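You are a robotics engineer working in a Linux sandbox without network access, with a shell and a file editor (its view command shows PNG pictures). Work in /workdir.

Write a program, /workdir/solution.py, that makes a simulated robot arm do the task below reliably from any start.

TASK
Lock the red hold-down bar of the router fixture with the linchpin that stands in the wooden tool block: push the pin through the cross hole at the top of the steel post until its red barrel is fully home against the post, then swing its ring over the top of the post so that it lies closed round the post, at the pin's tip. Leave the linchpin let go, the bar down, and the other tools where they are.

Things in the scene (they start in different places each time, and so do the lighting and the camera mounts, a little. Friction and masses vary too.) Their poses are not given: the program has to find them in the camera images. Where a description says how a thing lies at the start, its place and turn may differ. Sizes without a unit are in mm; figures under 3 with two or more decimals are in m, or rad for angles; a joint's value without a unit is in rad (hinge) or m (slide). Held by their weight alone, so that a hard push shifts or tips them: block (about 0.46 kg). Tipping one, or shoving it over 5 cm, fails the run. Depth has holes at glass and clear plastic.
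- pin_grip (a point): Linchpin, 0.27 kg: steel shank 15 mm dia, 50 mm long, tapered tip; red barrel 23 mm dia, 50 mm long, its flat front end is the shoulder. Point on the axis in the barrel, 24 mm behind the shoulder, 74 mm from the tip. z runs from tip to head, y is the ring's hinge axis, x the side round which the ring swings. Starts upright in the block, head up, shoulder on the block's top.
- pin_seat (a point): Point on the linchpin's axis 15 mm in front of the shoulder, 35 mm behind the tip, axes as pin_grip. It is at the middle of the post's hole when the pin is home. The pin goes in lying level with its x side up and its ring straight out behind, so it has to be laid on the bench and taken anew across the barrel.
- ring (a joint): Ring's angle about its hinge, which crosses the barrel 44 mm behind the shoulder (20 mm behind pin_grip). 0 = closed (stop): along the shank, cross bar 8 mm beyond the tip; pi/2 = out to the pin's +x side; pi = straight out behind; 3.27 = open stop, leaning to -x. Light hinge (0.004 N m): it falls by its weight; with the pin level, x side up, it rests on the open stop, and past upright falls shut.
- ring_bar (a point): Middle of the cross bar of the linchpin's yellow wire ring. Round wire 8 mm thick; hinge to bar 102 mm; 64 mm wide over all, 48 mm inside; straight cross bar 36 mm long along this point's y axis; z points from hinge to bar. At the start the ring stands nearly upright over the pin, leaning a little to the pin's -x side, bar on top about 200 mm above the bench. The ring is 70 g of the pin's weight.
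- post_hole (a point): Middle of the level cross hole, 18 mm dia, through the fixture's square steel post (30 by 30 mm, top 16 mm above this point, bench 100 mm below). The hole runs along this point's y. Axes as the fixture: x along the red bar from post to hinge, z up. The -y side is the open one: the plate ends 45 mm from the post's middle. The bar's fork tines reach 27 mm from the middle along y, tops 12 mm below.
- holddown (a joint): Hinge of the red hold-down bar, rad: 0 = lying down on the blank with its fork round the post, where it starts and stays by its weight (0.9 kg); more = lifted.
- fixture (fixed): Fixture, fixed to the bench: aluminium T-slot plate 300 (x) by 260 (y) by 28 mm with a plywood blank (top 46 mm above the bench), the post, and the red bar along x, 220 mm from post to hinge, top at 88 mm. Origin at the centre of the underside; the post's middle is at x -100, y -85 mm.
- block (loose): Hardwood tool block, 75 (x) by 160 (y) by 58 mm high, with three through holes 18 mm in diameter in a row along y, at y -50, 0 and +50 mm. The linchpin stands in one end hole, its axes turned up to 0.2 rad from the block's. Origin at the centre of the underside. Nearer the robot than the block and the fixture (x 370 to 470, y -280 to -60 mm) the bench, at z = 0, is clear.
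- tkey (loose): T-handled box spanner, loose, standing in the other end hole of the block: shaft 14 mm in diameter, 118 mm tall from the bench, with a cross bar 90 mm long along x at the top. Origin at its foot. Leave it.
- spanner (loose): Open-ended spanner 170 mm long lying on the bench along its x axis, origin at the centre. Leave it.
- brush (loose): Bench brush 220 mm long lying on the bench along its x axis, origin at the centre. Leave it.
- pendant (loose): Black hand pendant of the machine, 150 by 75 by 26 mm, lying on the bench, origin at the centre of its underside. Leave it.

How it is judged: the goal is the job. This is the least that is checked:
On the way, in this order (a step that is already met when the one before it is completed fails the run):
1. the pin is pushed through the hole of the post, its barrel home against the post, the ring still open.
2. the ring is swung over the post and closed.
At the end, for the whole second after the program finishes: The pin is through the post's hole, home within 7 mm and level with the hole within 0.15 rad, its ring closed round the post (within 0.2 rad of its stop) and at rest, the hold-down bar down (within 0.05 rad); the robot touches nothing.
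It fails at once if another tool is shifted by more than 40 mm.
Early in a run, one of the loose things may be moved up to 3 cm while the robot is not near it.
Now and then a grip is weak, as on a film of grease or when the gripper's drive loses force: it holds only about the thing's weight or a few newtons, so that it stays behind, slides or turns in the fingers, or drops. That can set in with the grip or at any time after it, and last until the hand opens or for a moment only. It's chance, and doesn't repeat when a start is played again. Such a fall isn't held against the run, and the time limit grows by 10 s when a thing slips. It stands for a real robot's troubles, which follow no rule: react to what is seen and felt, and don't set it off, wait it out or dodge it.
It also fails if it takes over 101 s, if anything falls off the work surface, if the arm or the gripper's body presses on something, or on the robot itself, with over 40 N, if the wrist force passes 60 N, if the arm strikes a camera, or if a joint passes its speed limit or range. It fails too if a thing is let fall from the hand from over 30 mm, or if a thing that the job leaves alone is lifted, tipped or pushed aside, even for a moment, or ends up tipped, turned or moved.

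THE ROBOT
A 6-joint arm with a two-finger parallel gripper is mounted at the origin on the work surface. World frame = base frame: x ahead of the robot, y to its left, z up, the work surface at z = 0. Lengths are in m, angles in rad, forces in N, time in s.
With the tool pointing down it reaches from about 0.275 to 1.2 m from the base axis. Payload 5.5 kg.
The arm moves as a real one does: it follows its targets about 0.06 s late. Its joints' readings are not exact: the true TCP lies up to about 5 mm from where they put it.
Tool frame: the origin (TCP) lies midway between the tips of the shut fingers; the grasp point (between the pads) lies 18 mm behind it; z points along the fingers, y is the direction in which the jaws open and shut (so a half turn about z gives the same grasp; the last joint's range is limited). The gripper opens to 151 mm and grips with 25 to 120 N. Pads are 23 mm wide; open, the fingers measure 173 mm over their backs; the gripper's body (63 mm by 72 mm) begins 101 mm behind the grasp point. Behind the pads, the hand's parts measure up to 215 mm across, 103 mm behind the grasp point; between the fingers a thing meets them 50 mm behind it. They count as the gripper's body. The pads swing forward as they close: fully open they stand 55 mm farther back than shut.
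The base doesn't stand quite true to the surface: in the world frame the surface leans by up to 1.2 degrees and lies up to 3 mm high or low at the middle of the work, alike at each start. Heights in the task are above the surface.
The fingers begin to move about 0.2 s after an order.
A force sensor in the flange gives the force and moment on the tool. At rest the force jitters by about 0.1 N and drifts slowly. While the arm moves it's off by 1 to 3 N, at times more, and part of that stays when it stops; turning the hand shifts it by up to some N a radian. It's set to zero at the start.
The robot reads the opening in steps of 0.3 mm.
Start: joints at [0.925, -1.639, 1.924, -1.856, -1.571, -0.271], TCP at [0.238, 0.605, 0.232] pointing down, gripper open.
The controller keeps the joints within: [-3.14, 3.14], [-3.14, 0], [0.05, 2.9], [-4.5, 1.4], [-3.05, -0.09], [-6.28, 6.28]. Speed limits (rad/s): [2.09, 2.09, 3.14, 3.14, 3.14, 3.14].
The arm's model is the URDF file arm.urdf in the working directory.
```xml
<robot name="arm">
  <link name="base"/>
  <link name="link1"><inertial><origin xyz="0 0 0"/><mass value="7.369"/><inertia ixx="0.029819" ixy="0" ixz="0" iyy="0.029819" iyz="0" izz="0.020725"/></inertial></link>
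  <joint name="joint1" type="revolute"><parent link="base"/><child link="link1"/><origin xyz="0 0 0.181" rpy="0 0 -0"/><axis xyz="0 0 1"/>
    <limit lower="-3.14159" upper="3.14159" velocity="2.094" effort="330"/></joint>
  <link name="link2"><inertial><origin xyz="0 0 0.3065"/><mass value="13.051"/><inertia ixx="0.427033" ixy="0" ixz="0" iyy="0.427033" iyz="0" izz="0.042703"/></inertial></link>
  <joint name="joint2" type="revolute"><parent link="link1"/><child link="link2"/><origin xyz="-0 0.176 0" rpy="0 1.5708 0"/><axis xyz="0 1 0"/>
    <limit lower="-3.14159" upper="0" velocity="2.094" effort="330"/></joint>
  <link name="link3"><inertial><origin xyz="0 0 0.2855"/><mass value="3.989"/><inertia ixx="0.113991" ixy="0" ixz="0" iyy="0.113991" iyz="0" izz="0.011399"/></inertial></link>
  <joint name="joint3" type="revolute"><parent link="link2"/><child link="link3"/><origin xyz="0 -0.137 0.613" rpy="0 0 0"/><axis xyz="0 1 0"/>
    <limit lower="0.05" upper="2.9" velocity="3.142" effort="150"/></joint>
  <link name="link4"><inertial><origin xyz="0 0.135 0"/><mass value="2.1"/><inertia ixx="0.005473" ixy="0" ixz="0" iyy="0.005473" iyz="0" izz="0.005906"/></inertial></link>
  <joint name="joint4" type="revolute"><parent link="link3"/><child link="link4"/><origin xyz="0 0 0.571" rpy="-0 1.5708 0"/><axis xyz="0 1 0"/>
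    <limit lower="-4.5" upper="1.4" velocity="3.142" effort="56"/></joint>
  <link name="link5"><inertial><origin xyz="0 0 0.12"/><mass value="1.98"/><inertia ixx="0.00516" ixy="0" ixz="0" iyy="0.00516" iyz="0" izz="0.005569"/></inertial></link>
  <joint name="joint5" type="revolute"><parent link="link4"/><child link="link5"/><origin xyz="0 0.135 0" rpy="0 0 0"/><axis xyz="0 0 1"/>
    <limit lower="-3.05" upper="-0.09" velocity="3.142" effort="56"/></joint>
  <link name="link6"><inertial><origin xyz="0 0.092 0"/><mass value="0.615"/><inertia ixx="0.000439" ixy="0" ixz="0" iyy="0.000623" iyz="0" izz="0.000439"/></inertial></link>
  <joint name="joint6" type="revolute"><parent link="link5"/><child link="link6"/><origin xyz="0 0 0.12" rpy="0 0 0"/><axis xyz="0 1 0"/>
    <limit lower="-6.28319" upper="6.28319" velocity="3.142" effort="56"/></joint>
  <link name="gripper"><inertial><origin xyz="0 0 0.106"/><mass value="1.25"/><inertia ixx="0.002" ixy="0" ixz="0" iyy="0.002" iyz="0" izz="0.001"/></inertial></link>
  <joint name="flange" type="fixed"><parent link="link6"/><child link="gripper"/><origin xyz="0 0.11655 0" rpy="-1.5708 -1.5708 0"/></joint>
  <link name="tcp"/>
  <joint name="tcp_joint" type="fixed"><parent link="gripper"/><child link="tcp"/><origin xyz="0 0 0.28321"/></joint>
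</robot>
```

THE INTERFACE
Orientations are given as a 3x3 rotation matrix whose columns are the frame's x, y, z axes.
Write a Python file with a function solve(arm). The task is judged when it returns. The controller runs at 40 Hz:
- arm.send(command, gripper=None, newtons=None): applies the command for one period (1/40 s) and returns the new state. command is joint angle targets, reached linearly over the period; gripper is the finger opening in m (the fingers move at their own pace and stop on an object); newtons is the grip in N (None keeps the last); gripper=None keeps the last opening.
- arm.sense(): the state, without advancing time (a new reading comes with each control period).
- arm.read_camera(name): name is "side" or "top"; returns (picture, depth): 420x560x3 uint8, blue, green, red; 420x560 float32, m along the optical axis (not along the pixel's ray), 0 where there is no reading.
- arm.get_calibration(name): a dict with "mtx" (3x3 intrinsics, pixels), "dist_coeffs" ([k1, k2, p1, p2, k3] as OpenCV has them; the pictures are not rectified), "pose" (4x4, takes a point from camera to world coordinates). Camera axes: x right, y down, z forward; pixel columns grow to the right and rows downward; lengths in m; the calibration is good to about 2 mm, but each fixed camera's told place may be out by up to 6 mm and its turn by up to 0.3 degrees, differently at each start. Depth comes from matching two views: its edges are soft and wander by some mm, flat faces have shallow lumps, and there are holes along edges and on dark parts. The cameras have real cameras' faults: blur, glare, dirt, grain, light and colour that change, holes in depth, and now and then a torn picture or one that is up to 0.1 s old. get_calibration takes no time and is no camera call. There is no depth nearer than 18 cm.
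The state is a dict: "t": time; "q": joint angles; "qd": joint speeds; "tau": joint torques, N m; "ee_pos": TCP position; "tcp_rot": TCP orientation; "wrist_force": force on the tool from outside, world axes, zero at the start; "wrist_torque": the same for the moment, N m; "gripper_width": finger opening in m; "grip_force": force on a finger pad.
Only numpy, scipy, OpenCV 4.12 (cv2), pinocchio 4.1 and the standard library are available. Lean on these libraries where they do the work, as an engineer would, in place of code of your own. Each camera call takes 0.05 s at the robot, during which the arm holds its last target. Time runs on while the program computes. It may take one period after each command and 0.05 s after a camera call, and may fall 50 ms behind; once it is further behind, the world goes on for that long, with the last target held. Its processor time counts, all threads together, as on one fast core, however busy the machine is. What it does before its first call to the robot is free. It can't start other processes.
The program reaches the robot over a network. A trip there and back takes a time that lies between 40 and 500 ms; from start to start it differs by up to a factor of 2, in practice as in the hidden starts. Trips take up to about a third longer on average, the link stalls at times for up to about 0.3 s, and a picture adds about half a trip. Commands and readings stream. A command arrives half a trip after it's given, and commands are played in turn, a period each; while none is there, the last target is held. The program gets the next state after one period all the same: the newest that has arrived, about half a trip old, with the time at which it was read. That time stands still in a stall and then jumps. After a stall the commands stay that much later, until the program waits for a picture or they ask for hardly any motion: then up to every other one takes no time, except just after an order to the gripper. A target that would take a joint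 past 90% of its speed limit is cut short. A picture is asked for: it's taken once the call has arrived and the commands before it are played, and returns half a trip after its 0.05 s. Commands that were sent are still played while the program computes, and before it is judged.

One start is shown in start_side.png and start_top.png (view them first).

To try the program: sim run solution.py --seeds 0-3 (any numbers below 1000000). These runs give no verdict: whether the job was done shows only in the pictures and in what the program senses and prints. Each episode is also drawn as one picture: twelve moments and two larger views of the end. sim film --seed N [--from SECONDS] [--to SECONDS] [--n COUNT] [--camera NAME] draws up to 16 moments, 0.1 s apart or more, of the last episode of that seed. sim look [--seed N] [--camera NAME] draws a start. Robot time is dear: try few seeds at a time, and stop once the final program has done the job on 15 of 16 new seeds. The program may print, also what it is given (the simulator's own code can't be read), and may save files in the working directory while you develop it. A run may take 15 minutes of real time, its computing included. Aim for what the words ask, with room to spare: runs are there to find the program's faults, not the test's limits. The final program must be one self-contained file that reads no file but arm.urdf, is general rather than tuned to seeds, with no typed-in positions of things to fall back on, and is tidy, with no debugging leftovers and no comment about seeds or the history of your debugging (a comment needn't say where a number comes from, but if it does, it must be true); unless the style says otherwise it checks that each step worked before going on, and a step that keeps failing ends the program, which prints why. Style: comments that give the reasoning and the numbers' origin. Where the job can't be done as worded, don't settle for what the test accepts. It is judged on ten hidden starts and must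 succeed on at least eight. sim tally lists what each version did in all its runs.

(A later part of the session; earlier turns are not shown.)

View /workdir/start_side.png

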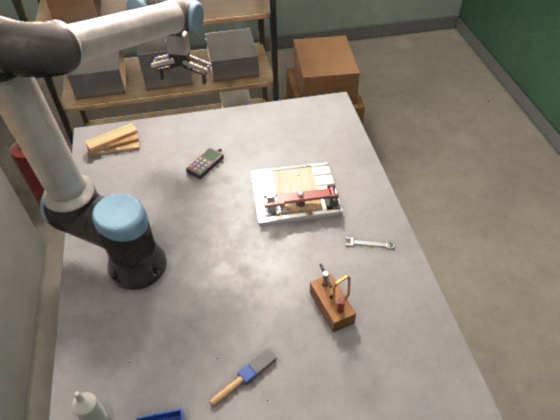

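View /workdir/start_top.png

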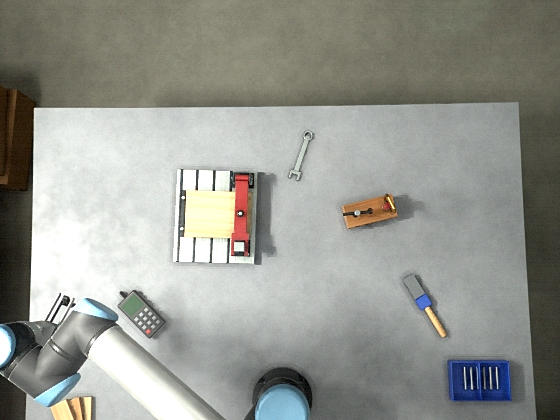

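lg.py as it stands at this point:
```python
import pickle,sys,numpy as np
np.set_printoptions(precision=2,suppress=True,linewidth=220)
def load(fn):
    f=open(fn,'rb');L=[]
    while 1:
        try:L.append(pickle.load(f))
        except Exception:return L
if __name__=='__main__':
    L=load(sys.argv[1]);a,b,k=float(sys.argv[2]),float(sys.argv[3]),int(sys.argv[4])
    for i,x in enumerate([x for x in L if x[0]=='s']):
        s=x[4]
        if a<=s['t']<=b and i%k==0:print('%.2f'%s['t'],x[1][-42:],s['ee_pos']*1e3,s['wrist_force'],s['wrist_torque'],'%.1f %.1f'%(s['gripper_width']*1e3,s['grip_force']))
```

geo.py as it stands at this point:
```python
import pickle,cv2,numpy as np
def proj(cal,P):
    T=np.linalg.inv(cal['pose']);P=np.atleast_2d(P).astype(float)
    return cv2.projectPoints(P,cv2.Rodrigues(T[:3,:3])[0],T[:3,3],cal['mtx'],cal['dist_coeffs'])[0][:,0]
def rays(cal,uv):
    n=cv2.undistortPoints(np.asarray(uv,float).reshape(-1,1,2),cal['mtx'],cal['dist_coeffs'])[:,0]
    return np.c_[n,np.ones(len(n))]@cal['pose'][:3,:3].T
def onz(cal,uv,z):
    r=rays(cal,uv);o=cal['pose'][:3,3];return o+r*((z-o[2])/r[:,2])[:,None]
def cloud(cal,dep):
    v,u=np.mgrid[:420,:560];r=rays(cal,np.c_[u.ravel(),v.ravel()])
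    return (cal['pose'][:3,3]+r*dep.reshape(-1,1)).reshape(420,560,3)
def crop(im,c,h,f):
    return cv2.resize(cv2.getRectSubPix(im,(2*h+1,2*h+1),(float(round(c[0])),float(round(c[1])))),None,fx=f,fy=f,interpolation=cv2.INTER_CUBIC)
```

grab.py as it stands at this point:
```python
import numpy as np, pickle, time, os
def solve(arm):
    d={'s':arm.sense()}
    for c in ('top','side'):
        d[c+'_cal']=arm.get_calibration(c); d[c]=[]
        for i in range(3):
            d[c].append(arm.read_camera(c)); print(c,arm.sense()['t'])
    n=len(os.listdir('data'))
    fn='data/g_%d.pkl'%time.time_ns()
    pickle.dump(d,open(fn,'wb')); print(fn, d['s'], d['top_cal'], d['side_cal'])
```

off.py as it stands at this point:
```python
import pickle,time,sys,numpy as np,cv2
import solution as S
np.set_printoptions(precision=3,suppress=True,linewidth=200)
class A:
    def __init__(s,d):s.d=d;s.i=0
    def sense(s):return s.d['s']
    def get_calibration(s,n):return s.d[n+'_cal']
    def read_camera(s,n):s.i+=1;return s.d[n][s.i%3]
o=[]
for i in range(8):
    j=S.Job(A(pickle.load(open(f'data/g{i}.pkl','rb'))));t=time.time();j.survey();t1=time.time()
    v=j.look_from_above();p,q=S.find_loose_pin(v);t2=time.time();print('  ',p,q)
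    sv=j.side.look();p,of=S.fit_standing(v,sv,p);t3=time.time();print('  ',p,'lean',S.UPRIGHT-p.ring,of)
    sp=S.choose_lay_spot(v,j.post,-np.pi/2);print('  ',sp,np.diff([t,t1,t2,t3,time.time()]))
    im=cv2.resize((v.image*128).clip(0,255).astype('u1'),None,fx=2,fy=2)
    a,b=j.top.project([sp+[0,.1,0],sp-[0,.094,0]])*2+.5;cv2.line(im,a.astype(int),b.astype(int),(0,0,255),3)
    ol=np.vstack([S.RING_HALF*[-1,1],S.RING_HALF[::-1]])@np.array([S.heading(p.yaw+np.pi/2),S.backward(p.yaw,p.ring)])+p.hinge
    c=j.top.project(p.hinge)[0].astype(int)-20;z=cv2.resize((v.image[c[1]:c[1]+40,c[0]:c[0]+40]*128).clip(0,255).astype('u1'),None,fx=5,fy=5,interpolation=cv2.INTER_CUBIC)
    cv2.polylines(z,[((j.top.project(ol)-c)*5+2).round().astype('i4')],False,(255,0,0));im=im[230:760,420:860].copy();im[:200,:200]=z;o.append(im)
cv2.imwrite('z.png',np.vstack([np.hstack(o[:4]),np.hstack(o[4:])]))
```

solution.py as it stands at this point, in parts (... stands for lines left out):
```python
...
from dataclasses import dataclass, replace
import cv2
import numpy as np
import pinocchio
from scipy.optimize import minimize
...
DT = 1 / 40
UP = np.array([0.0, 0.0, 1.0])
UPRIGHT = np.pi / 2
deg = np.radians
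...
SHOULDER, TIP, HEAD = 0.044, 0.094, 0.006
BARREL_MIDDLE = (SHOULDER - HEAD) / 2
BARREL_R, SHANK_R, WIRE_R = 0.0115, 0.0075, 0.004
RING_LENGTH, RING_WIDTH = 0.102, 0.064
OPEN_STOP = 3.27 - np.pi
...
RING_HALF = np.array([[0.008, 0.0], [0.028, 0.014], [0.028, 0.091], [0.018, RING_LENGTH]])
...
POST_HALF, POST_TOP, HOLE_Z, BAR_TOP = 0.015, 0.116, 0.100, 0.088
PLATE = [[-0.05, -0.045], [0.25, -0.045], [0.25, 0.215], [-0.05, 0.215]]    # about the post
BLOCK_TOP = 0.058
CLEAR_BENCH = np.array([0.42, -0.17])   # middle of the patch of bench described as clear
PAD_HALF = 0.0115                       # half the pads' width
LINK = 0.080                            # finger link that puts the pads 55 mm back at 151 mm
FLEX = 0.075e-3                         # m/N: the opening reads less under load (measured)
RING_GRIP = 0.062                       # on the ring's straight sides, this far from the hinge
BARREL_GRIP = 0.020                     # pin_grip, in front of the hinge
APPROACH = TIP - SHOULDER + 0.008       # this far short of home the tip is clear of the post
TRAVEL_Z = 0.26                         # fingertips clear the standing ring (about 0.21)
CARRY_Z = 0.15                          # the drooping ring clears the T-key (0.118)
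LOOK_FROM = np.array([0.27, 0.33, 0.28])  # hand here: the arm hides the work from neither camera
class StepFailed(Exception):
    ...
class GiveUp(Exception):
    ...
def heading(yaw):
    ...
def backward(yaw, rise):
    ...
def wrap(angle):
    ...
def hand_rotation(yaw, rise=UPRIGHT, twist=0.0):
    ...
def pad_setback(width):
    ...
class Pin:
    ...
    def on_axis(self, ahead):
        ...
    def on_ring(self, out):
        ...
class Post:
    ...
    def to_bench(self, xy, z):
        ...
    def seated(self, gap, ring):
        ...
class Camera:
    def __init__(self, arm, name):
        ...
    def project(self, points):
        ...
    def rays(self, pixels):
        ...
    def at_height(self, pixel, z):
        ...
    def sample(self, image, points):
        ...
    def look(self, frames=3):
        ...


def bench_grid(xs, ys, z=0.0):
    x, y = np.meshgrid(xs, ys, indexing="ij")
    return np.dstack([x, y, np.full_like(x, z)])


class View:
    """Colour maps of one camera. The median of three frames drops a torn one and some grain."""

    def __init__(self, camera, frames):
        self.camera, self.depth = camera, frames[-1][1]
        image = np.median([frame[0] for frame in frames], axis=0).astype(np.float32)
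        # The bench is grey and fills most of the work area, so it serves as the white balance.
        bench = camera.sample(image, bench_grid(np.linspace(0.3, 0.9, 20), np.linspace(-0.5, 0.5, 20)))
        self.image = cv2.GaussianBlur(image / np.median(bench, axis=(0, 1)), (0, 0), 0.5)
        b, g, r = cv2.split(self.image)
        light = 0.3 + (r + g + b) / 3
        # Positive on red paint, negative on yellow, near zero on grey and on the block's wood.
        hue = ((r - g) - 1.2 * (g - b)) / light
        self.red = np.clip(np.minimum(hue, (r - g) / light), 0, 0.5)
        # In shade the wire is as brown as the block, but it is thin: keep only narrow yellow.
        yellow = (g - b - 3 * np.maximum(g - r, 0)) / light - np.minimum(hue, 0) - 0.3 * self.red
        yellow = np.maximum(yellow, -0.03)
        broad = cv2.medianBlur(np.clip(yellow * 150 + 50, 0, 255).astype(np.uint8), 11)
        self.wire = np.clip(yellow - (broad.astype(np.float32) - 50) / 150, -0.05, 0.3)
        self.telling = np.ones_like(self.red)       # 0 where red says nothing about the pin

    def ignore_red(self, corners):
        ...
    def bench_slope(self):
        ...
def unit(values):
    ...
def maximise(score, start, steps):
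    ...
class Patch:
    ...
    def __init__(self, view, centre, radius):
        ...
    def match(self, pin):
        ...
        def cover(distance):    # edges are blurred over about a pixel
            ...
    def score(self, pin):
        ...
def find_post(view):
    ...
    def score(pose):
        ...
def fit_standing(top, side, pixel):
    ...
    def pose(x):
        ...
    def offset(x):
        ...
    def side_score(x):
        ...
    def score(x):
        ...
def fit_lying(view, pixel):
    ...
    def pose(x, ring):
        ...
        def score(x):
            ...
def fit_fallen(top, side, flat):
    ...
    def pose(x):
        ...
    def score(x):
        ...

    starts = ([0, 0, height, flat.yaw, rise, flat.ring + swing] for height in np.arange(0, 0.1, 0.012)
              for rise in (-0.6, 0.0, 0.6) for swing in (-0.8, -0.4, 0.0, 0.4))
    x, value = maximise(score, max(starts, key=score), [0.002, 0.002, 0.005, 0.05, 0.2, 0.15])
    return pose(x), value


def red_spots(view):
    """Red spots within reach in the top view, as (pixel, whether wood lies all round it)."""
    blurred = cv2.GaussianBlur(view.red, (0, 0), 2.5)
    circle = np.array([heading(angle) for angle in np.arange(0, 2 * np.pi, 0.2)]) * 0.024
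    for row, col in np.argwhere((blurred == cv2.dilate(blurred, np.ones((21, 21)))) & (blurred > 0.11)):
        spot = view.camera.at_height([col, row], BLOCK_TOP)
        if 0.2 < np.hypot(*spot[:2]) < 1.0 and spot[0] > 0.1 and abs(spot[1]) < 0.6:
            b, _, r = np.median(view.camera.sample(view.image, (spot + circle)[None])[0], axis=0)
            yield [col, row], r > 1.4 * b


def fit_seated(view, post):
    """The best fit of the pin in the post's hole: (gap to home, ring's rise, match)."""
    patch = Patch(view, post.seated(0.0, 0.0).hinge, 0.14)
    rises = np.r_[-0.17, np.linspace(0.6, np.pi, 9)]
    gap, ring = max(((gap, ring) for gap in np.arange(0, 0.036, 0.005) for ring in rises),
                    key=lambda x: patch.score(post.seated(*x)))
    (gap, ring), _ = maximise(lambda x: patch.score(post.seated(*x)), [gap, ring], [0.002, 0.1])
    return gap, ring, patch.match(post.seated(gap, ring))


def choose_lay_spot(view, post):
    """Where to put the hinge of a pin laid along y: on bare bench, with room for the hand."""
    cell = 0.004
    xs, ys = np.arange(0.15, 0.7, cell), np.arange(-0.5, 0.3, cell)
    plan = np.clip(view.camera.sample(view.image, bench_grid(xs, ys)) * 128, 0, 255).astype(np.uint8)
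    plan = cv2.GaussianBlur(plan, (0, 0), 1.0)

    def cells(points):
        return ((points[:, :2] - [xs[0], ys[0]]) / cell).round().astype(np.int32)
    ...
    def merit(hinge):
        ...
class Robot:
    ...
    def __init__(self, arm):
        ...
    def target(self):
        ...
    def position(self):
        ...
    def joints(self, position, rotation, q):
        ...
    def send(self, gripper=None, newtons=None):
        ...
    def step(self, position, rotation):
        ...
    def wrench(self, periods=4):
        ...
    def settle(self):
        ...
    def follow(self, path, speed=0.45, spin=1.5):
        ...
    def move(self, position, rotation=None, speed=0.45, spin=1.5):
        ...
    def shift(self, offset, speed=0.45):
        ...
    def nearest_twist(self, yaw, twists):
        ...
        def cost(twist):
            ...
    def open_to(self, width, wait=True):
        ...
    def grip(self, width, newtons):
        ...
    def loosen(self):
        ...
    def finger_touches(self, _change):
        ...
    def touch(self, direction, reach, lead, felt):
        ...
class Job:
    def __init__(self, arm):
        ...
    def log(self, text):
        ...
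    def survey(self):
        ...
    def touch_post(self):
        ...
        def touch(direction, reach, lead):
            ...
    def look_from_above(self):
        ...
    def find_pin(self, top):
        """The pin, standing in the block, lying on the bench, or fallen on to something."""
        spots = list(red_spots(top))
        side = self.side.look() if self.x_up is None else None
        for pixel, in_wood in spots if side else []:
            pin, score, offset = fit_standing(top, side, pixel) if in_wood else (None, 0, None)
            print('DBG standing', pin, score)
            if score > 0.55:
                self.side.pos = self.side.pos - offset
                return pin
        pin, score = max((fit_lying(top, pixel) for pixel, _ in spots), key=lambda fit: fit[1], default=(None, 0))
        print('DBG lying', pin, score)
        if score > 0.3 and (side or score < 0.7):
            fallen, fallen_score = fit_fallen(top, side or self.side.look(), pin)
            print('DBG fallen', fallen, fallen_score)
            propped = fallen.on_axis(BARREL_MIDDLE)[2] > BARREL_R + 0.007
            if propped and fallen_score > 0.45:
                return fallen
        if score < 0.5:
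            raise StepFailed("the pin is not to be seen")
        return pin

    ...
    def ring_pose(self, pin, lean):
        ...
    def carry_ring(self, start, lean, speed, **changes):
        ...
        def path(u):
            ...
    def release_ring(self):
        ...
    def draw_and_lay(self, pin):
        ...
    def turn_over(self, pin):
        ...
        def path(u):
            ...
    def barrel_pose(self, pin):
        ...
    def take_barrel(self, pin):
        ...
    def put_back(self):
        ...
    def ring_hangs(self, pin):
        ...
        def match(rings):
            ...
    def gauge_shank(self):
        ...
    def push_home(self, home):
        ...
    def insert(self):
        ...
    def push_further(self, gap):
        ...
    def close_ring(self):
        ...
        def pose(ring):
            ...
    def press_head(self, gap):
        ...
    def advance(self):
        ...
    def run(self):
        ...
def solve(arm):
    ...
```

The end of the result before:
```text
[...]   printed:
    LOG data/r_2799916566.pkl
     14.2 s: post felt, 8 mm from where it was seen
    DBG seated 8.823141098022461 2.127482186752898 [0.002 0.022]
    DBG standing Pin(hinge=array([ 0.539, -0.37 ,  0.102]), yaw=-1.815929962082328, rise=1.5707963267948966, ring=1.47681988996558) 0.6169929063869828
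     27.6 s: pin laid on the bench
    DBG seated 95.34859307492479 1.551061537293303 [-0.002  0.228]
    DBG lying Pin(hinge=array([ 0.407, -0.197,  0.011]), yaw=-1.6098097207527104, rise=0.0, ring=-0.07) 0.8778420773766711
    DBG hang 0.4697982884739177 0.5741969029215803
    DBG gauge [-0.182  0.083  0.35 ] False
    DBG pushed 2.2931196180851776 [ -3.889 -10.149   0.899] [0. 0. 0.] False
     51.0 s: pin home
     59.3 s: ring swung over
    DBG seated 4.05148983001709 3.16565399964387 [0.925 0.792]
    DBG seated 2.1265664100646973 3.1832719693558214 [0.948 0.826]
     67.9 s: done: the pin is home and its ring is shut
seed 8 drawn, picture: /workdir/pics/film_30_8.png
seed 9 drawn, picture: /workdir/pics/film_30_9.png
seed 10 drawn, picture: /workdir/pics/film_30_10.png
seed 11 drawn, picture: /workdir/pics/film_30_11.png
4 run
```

```bash
cd /workdir; cat > feat.py <<'E'
import sys,cv2,numpy as np,solution as S
from lg import load
from geo import crop
def views(fn,t0):
    L=load(fn);cal={x[1]:x[2] for x in L if x[0]=='cal'}
    class A:
        def get_calibration(s,n):return cal[n]
    V={}
    for n in('top','side'):
        V[n]=S.View(S.Camera(A(),n),[(x[3],x[4]) for x in L if x[0]=='im' and x[1]==n and x[2]>t0][:3])
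    return V
if __name__=='__main__':
  rows=[]
  for a in sys.argv[1:]:
    fn,t,x,y,z=a.split(',');V=views('data/r_%s.pkl'%fn,float(t));o=[]
    for n,v in V.items():
        c=v.camera.project([float(x),float(y),float(z)])[0]
        for im in(v.image*128,np.dstack([0*v.red,v.wire*800,v.red*500])):o.append(crop(im.clip(0,255).astype('u1'),c,42,5))
    rows.append(np.hstack(o))
  cv2.imwrite('z.png',np.vstack(rows))
E
python3 feat.py 2799902992,11,.492,-.072,.13 2799916566,11,.539,-.37,.13 2799893933,11,.577,-.318,.13 2799916566,64,.47,.05,.1
```

View /workdir/z.png

```text
Traceback (most recent call last):
  File "/workdir/feat.py", line 15, in <module>
    fn,t,x,y,z=a.split(',');V=views('data/r_%s.pkl'%fn,float(t));o=[]
                              ~~~~~^^^^^^^^^^^^^^^^^^^^^^^^^^^^^
  File "/workdir/feat.py", line 10, in views
    V[n]=S.View(S.Camera(A(),n),[(x[3],x[4]) for x in L if x[0]=='im' and x[1]==n and x[2]>t0][:3])
         ~~~~~~^^^^^^^^^^^^^^^^^^^^^^^^^^^^^^^^^^^^^^^^^^^^^^^^^^^^^^^^^^^^^^^^^^^^^^^^^^^^^^^^^^^^
  File "/workdir/solution.py", line 162, in __init__
    self.camera, self.depth = camera, frames[-1][1]
                                      ~~~~~~^^^^
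IndexError: list index out of range
```

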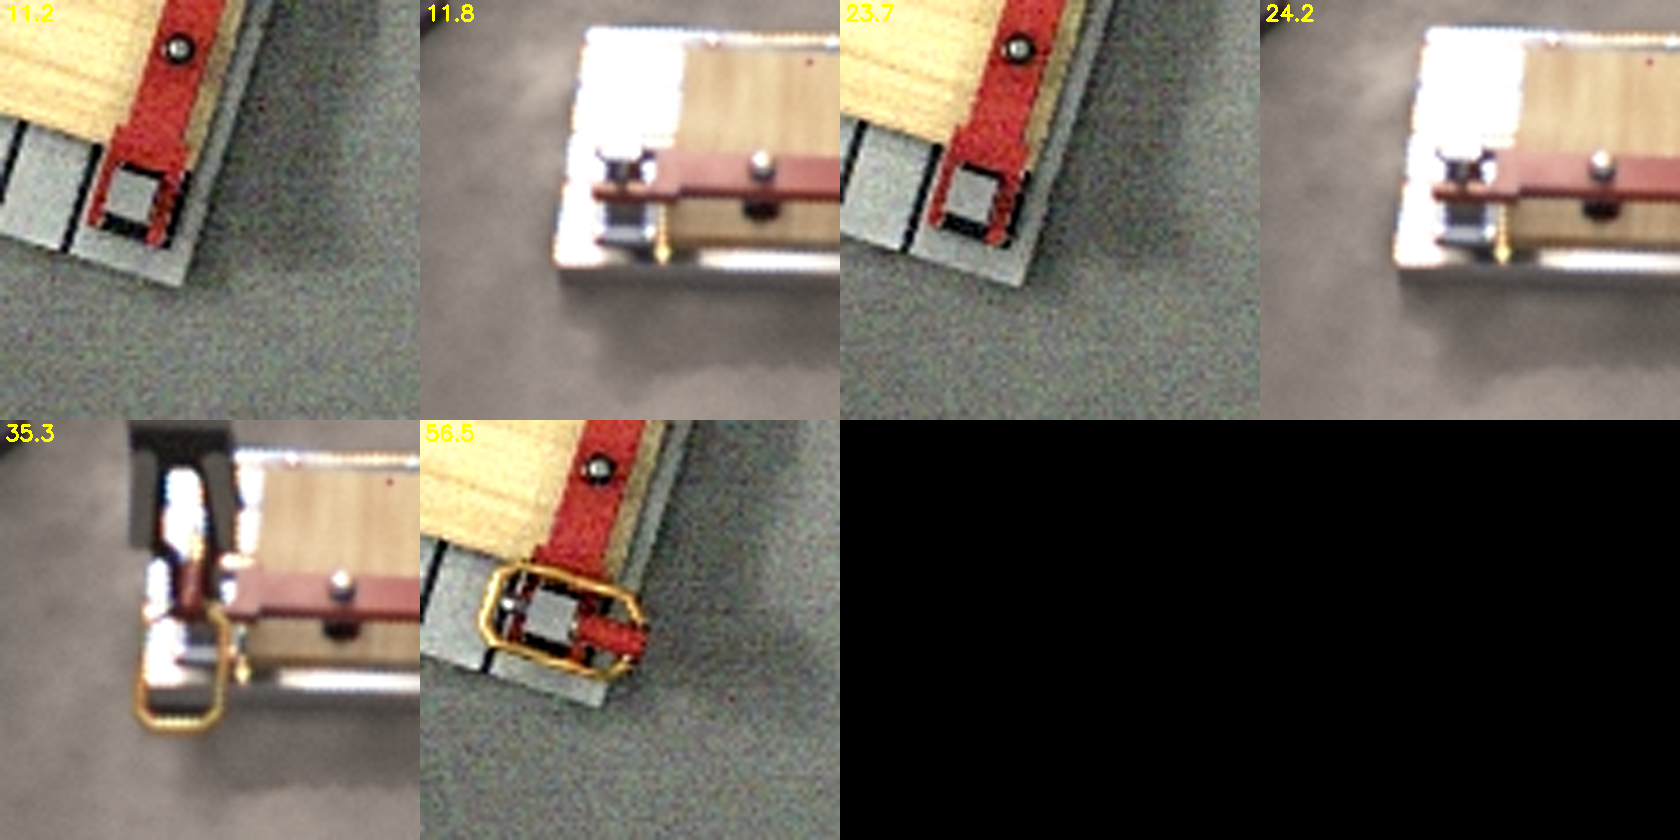

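```bash
cd /workdir; python3 feat.py 2799902992,11,.492,-.072,.13 2799916566,11,.539,-.37,.13 2799893933,11,.577,-.318,.13
```

View /workdir/z.png

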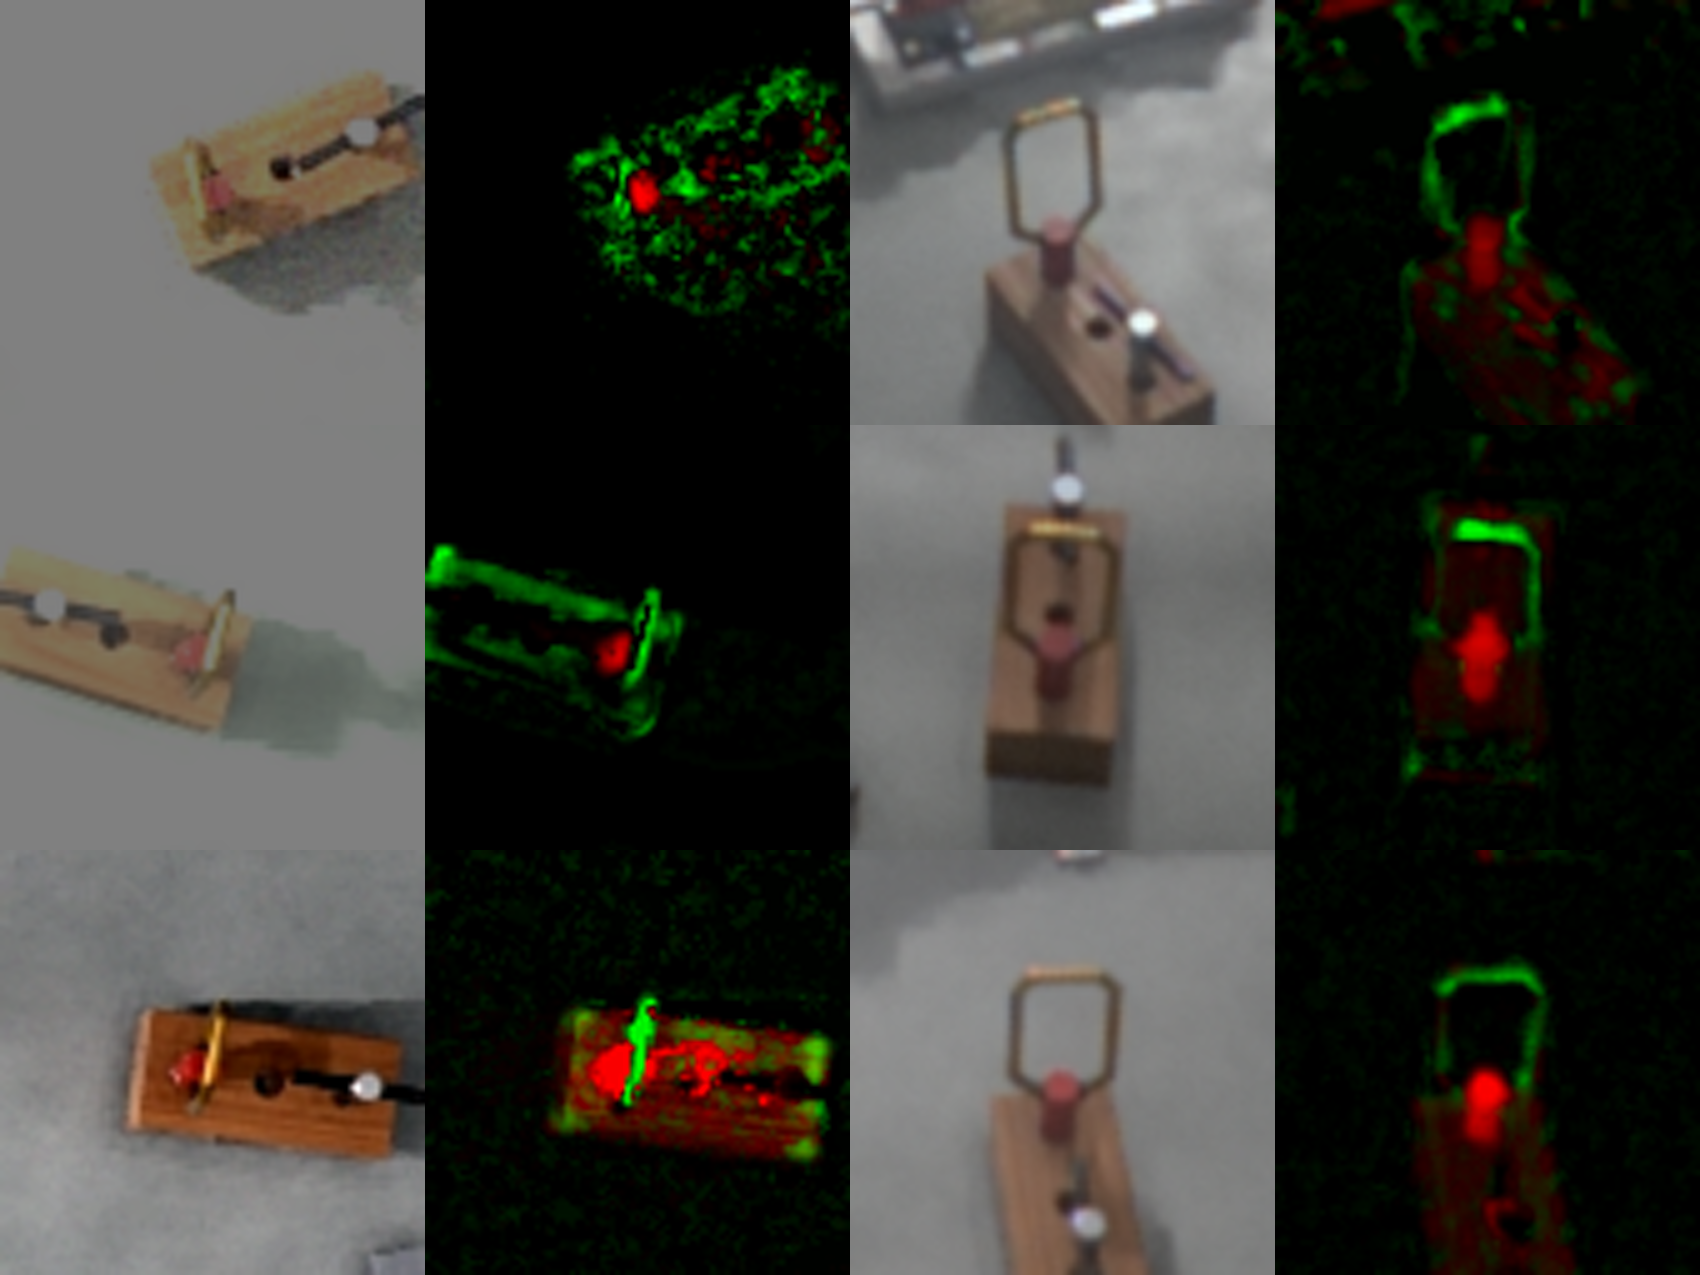

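```bash
cd /workdir; cat > grab.py <<'E'
import pickle, time
def solve(arm):
    d={'s':arm.sense()}
    for c in ('top','side'):
        d[c+'_cal']=arm.get_calibration(c); d[c]=[arm.read_camera(c) for i in range(3)]
    fn='data/t_%d.pkl'%time.time_ns()
    pickle.dump(d,open(fn,'wb')); print(fn)
E
sim run grab.py --seeds 8-39 | awk '/^seed/{s=$2;sub(":","",s)} /data\/t_/{print "mv "$1" data/g"s".pkl"}' | sh; ls data | grep -c '^g'
python3 - <<'E'
s=open('solution.py').read()
def rep(a,b):
    global s
    assert a in s,a
    s=s.replace(a,b)
rep('''        broad = cv2.medianBlur(np.clip(yellow * 150 + 50, 0, 255).astype(np.uint8), 11)
        self.wire = np.clip(yellow - (broad.astype(np.float32) - 50) / 150, -0.05, 0.3)
''','''        wire = narrow(yellow)
        if camera.name == "side":   # from there the wire's shaded flank shows as a dark line
            wire += DARK * narrow(-np.log(b + 0.3)).clip(0) * (1 - 2 * self.red)
        self.wire = np.clip(wire, -0.05, 0.3)
''')
rep('''class View:''','''DARK=.4
def narrow(values):
    """What stands out from the median of its 11 x 11 pixels (the wire is under 3 wide)."""
    broad = cv2.medianBlur(np.clip(values * 100 + 128, 0, 255).round().astype(np.uint8), 11)
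    return values - (broad.astype(np.float32) - 128) / 100


class View:''')
a=s.index("def red_spots");b=s.index("def fit_seated")
s=s[:a]+'''def red_spots(view):
    """Barrel-sized red spots within reach in the top view, as (pixel, strength)."""
    spots = cv2.GaussianBlur(view.red, (0, 0), 2.5) - cv2.GaussianBlur(view.red, (0, 0), 8)
    for row, col in np.argwhere((spots == cv2.dilate(spots, np.ones((21, 21)))) & (spots > 0.03)):
        x, y, _ = view.camera.at_height([col, row], BLOCK_TOP)
        if 0.2 < np.hypot(x, y) < 1.0 and x > 0.1 and abs(y) < 0.7:
            yield np.array([col, row]), spots[row, col]


def find_standing(top, side):
    """Fit the standing pin to the spots that are red in the side view too, at the barrel's height."""
    spots = cv2.GaussianBlur(side.red, (0, 0), 2.5) - cv2.GaussianBlur(side.red, (0, 0), 8)
    spots = cv2.dilate(spots, np.ones((15, 15)))    # the cameras disagree by up to about 7 pixels

    def support(spot):
        middle = top.camera.at_height(spot[0], BLOCK_TOP + SHOULDER) - UP * BARREL_MIDDLE
        return spot[1] * side.camera.sample(spots, middle[None, None])[0, 0]

    ranked = sorted(red_spots(top), key=support, reverse=True)[:3]
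    print('DBG', [(round(float(s[1]),3), round(float(support(s)/s[1]),3)) for s in ranked])
    fits = [fit_standing(top, side, spot[0]) for spot in ranked if support(spot) > 0.3 * support(ranked[0])]
    return max(fits, key=lambda fit: fit[1], default=(None, 0.0, None))


'''+s[b:]
a=s.index("        spots = list(red_spots(top))");b=s.index("        print('DBG lying'")
s=s[:a]+'''        side = self.side.look() if self.x_up is None else None
        pin, score = None, 0.0
        if self.standing_yaw is not None:       # it has been handled, so it may be lying
            spots = sorted(red_spots(top), key=lambda spot: -spot[1])[:6]
            pin, score = max((fit_lying(top, pixel) for pixel, _ in spots),
                             key=lambda fit: fit[1], default=(pin, score))
        if side and score < 0.7:
            standing, standing_score, offset = find_standing(top, side)
            print('DBG standing', standing, standing_score)
            if standing_score > max(0.45, score):
                self.side.pos = self.side.pos - offset
                return standing
'''+s[b:]
open('solution.py','w').write(s)
E
cat > off.py <<'E'
import pickle,time,sys,numpy as np,cv2
import solution as S
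np.set_printoptions(precision=3,suppress=True,linewidth=200)
class A:
    def __init__(s,d):s.d=d;s.i=0
    def sense(s):return s.d['s']
    def get_calibration(s,n):return s.d[n+'_cal']
    def read_camera(s,n):s.i+=1;return s.d[n][s.i%3]
o=[]
for i in range(40):
    j=S.Job(A(pickle.load(open(f'data/g{i}.pkl','rb'))));j.survey()
    R=[]
    for S.DARK in (0,.4):
        v=j.top.look();v.ignore_red(j.post.to_bench([[-0.03, -0.03], [0.24, -0.03], [0.24, 0.03], [-0.03, 0.03]], .088));sv=j.side.look();p,q,of=S.find_standing(v,sv)
        R.append(np.r_[p.hinge[:2],p.yaw,S.UPRIGHT-p.ring,q])
    sp=S.choose_lay_spot(v,j.post)
    print(i,j.post.hole[:2],'%.2f'%j.post.yaw,*R,of*1e3,sp[:2])
    ol=np.vstack([S.RING_HALF*[-1,1],S.RING_HALF[::-1]])@np.array([S.heading(p.yaw+np.pi/2),S.backward(p.yaw,p.ring)])+p.hinge
    zz=[]
    for vv,off,h in((v,0,17),(sv,of,28)):
        c=vv.camera.project(p.on_ring(.04)+off)[0].astype(int)-h;f=84/h;z=cv2.resize((vv.image[c[1]:c[1]+2*h,c[0]:c[0]+2*h]*128).clip(0,255).astype('u1'),(168,168),interpolation=cv2.INTER_CUBIC)
        cv2.polylines(z,[((vv.camera.project(ol+off)-c+.5)*f-.5).round().astype('i4')],False,(255,0,0));zz.append(z)
    o.append(np.vstack(zz))
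cv2.imwrite('z.png',np.vstack([np.hstack(o[i:i+10]) for i in range(0,40,10)]))
E
OMP_NUM_THREADS=1 python3 off.py | awk '/DBG/{d=$0;next}{print $0, d}'
```

View /workdir/z.png

```text
40
0 [0.488 0.228] 1.24 [ 0.601 -0.089 -1.595  0.085  0.719] [ 0.601 -0.089 -1.591  0.085  0.717] [-9.537  1.455 -0.777] [ 0.42 -0.17] DBG [(0.194, 0.255), (0.031, 0.25), (0.045, 0.036)]
1 [0.416 0.135] 1.89 [ 0.46  -0.298 -1.606  0.095  0.728] [ 0.46  -0.298 -1.607  0.097  0.772] [ 4.337 -8.181 -6.363] [ 0.3  -0.15] DBG [(0.218, 0.213), (0.2, 0.021), (0.046, 0.005)]
2 [0.48  0.152] 1.29 [ 0.633 -0.174 -2.11   0.097  0.642] [ 0.632 -0.175 -2.105  0.108  0.678] [-5.701  6.143  4.047] [ 0.42 -0.17] DBG [(0.26, 0.267), (0.22, 0.066), (0.036, 0.022)]
3 [0.411 0.111] 1.63 [ 0.511 -0.19  -1.867  0.123  0.756] [ 0.511 -0.19  -1.864  0.125  0.802] [0.455 0.462 0.519] [ 0.33 -0.17] DBG [(0.204, 0.23), (0.22, 0.04)]
4 [0.435 0.19 ] 1.27 [ 0.509 -0.269 -1.867  0.13   0.707] [ 0.509 -0.269 -1.866  0.13   0.735] [0.581 1.585 1.534] [ 0.36 -0.15] DBG [(0.166, 0.273), (0.235, 0.07), (0.031, 0.024)]
5 [0.492 0.077] 1.42 [ 0.566 -0.293 -2.088  0.082  0.716] [ 0.566 -0.294 -2.091  0.096  0.772] [-0.767  4.952  4.334] [ 0.39 -0.18] DBG [(0.232, 0.123), (0.085, 0.2), (0.041, 0.014)]
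6 [0.483 0.112] 1.49 [ 0.617 -0.2   -1.544  0.081  0.715] [ 0.617 -0.2   -1.549  0.081  0.745] [2.148 5.702 5.696] [ 0.38 -0.15] DBG [(0.139, 0.281), (0.216, 0.125), (0.068, 0.04)]
7 [0.376 0.235] 1.38 [ 0.474 -0.21  -1.38   0.146  0.708] [ 0.474 -0.21  -1.377  0.146  0.732] [-5.408  4.825  3.246] [ 0.29 -0.17] DBG [(0.168, 0.21), (0.198, 0.016)]
8 [0.469 0.027] 1.78 [ 0.579 -0.321 -1.72   0.117  0.681] [ 0.579 -0.321 -1.727  0.115  0.75 ] [-4.069 -1.59  -2.25 ] [ 0.34 -0.22] DBG [(0.23, 0.263), (0.124, 0.107), (0.264, 0.011)]
9 [0.459 0.191] 1.76 [ 0.502 -0.071 -1.493  0.105  0.553] [ 0.501 -0.072 -1.433  0.114  0.614] [-12.248   3.818   0.873] [ 0.34 -0.17] DBG [(0.188, 0.214), (0.134, 0.085)]
10 [0.452 0.035] 1.33 [ 0.548 -0.415 -1.329  0.146  0.721] [ 0.548 -0.415 -1.328  0.145  0.765] [-2.636 10.102  8.328] [ 0.29 -0.17] DBG [(0.239, 0.143), (0.216, 0.019), (0.036, 0.025)]
11 [0.429 0.061] 1.25 [ 0.529 -0.372 -1.725  0.073  0.582] [ 0.529 -0.373 -1.734  0.081  0.624] [8.018 8.402 9.099] [ 0.42 -0.21] DBG [(0.073, 0.206), (0.103, 0.078)]
12 [0.358 0.28 ] 1.34 [ 0.452 -0.21  -1.881  0.124  0.711] [ 0.452 -0.21  -1.876  0.125  0.719] [-9.233  0.684 -1.456] [ 0.3  -0.17] DBG [(0.176, 0.268), (0.045, 0.159), (0.052, 0.035)]
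13 [0.474 0.053] 1.41 [ 0.509 -0.385 -1.871  0.094  0.709] [ 0.509 -0.386 -1.86   0.098  0.719] [-13.872   4.953   1.386] [ 0.3  -0.17] DBG [(0.245, 0.212), (0.232, 0.113), (0.056, 0.032)]
14 [0.462 0.159] 1.83 [ 0.527 -0.226 -1.579  0.145  0.761] [ 0.527 -0.226 -1.576  0.143  0.784] [-0.02  -3.466 -3.142] [ 0.33 -0.17] DBG [(0.165, 0.149), (0.239, 0.076), (0.04, 0.022)]
15 [0.427 0.138] 1.26 [ 0.528 -0.368 -1.553  0.128  0.747] [ 0.528 -0.368 -1.547  0.128  0.759] [-4.456  2.634  1.347] [ 0.37 -0.15] DBG [(0.262, 0.214), (0.212, 0.095), (0.05, 0.041)]
16 [0.376 0.217] 1.46 [ 0.492 -0.239 -1.192  0.081  0.715] [ 0.492 -0.239 -1.181  0.081  0.726] [3.951 3.841 4.227] [ 0.29 -0.17] DBG [(0.177, 0.195), (0.213, 0.157), (0.083, 0.034)]
17 [0.443 0.141] 1.48 [ 0.508 -0.273 -1.418  0.098  0.728] [ 0.508 -0.273 -1.417  0.096  0.758] [ 6.08  -3.085 -1.483] [ 0.35 -0.17] DBG [(0.207, 0.221), (0.208, 0.009)]
18 [0.401 0.137] 1.28 [ 0.55  -0.328 -1.384  0.135  0.694] [ 0.55  -0.328 -1.392  0.136  0.747] [-2.628  6.57   5.196] [ 0.37 -0.14] DBG [(0.171, 0.129), (0.182, 0.086), (0.038, 0.034)]
19 [0.468 0.265] 1.26 [ 0.575 -0.205 -1.544  0.08   0.732] [ 0.575 -0.205 -1.554  0.08   0.761] [-2.336 -1.009 -1.403] [ 0.42 -0.17] DBG [(0.135, 0.197), (0.207, 0.044), (0.064, 0.026)]
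20 [0.425 0.106] 1.60 [ 0.502 -0.244 -1.223  0.081  0.783] [ 0.502 -0.244 -1.228  0.081  0.824] [1.28  3.664 3.686] [ 0.35 -0.17] DBG [(0.21, 0.255), (0.186, 0.052), (0.043, 0.028)]
21 [0.505 0.172] 1.28 [ 0.622 -0.163 -1.826  0.078  0.621] [ 0.622 -0.163 -1.828  0.079  0.685] [-11.918  -4.459  -6.593] [ 0.42 -0.17] DBG [(0.13, 0.088), (0.242, 0.023), (0.042, 0.028)]
22 [ 0.484 -0.022] 1.68 [ 0.583 -0.381 -1.481  0.072  0.775] [ 0.583 -0.381 -1.485  0.072  0.791] [-4.36   5.445  4.157] [ 0.33 -0.2 ] DBG [(0.28, 0.28), (0.209, 0.137), (0.035, 0.031)]
23 [0.413 0.145] 1.30 [ 0.507 -0.293 -1.84   0.117  0.74 ] [ 0.506 -0.293 -1.838  0.119  0.771] [-10.438   4.084   1.612] [ 0.35 -0.17] DBG [(0.132, 0.199), (0.203, 0.055), (0.046, 0.24)]
24 [0.413 0.185] 1.58 [ 0.535 -0.125 -1.904  0.082  0.617] [ 0.535 -0.125 -1.903  0.081  0.702] [  5.415 -11.26   -8.909] [ 0.34 -0.14] DBG [(0.264, 0.165), (0.061, 0.029), (0.236, 0.004)]
25 [0.404 0.093] 1.48 [ 0.481 -0.22  -1.176  0.137  0.727] [ 0.48  -0.22  -1.173  0.136  0.751] [7.87  4.453 5.749] [ 0.28 -0.22] DBG [(0.234, 0.139), (0.109, 0.224), (0.055, 0.039)]
26 [0.432 0.11 ] 1.72 [ 0.513 -0.274 -1.911  0.135  0.72 ] [ 0.513 -0.274 -1.91   0.137  0.77 ] [7.961 0.433 2.251] [ 0.31 -0.2 ] DBG [(0.133, 0.159), (0.234, 0.07)]
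27 [0.397 0.188] 1.45 [ 0.501 -0.214 -1.942  0.071  0.779] [ 0.501 -0.214 -1.939  0.071  0.814] [-11.445   5.822   2.837] [ 0.35 -0.16] DBG [(0.108, 0.226), (0.198, 0.016)]
28 [0.458 0.094] 1.25 [ 0.545 -0.403 -1.065  0.13   0.711] [ 0.545 -0.403 -1.066  0.128  0.727] [-1.766  0.856  0.39 ] [ 0.35 -0.17] DBG [(0.283, 0.207), (0.246, 0.032), (0.051, 0.03)]
29 [0.394 0.236] 1.41 [ 0.499 -0.231 -1.622  0.08   0.739] [ 0.499 -0.231 -1.62   0.081  0.793] [-2.328  2.716  2.01 ] [ 0.35 -0.18] DBG [(0.14, 0.172), (0.214, 0.063)]
30 [0.444 0.04 ] 1.64 [ 0.579 -0.247 -1.844  0.115  0.586] [ 0.579 -0.248 -1.837  0.121  0.67 ] [1.591 0.651 0.942] [ 0.42 -0.21] DBG [(0.162, 0.206), (0.26, 0.106), (0.074, 0.039)]
31 [0.434 0.198] 1.55 [ 0.498 -0.223 -1.599  0.08   0.668] [ 0.498 -0.223 -1.601  0.081  0.712] [-18.349   0.592  -3.251] [ 0.35 -0.17] DBG [(0.153, 0.126), (0.196, 0.011), (0.047, 0.012)]
32 [0.413 0.169] 1.45 [ 0.537 -0.143 -1.414  0.09   0.708] [ 0.537 -0.143 -1.408  0.09   0.76 ] [ 4.189 -0.438  0.456] [ 0.32 -0.13] DBG [(0.16, 0.239), (0.127, 0.039), (0.049, 0.018)]
33 [0.434 0.142] 1.40 [ 0.549 -0.307 -2.927  0.123  0.429] [ 0.549 -0.316 -1.704  0.087  0.69 ] [-3.38   3.658  2.621] [ 0.39 -0.16] DBG [(0.274, 0.178), (0.031, 0.026), (0.219, 0.002)]
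34 [0.431 0.094] 1.69 [ 0.525 -0.231 -1.168  0.085  0.751] [ 0.525 -0.231 -1.168  0.084  0.802] [-1.96   6.457  5.455] [ 0.37 -0.2 ] DBG [(0.182, 0.206), (0.206, 0.069)]
35 [ 0.486 -0.011] 1.89 [ 0.515 -0.34  -1.328  0.131  0.635] [ 0.515 -0.34  -1.335  0.131  0.74 ] [-8.425  0.071 -1.748] [ 0.32 -0.2 ] DBG [(0.224, 0.157), (0.243, 0.039), (0.036, 0.11)]
36 [0.429 0.082] 1.51 [ 0.574 -0.341 -1.256  0.134  0.702] [ 0.573 -0.342 -1.269  0.135  0.731] [-1.912  9.064  7.882] [ 0.31 -0.22] DBG [(0.266, 0.204), (0.225, 0.083), (0.044, 0.044)]
37 [0.412 0.192] 1.72 [ 0.487 -0.129 -1.901  0.101  0.662] [ 0.485 -0.129 -1.898  0.108  0.704] [-6.51   0.493 -0.826] [ 0.3  -0.17] DBG [(0.23, 0.278), (0.071, 0.061), (0.035, 0.008)]
38 [0.418 0.099] 1.67 [ 0.526 -0.327 -1.703  0.098  0.702] [ 0.526 -0.327 -1.704  0.1    0.739] [-4.541  7.418  5.727] [ 0.36 -0.22] DBG [(0.229, 0.184), (0.231, 0.112), (0.045, 0.009)]
39 [0.483 0.184] 1.44 [ 0.603 -0.131 -1.822  0.091  0.586] [ 0.603 -0.131 -1.808  0.1    0.659] [-2.997 -0.964 -1.538] [ 0.42 -0.16] DBG [(0.208, 0.101), (0.049, 0.146), (0.195, 0.03)]
```

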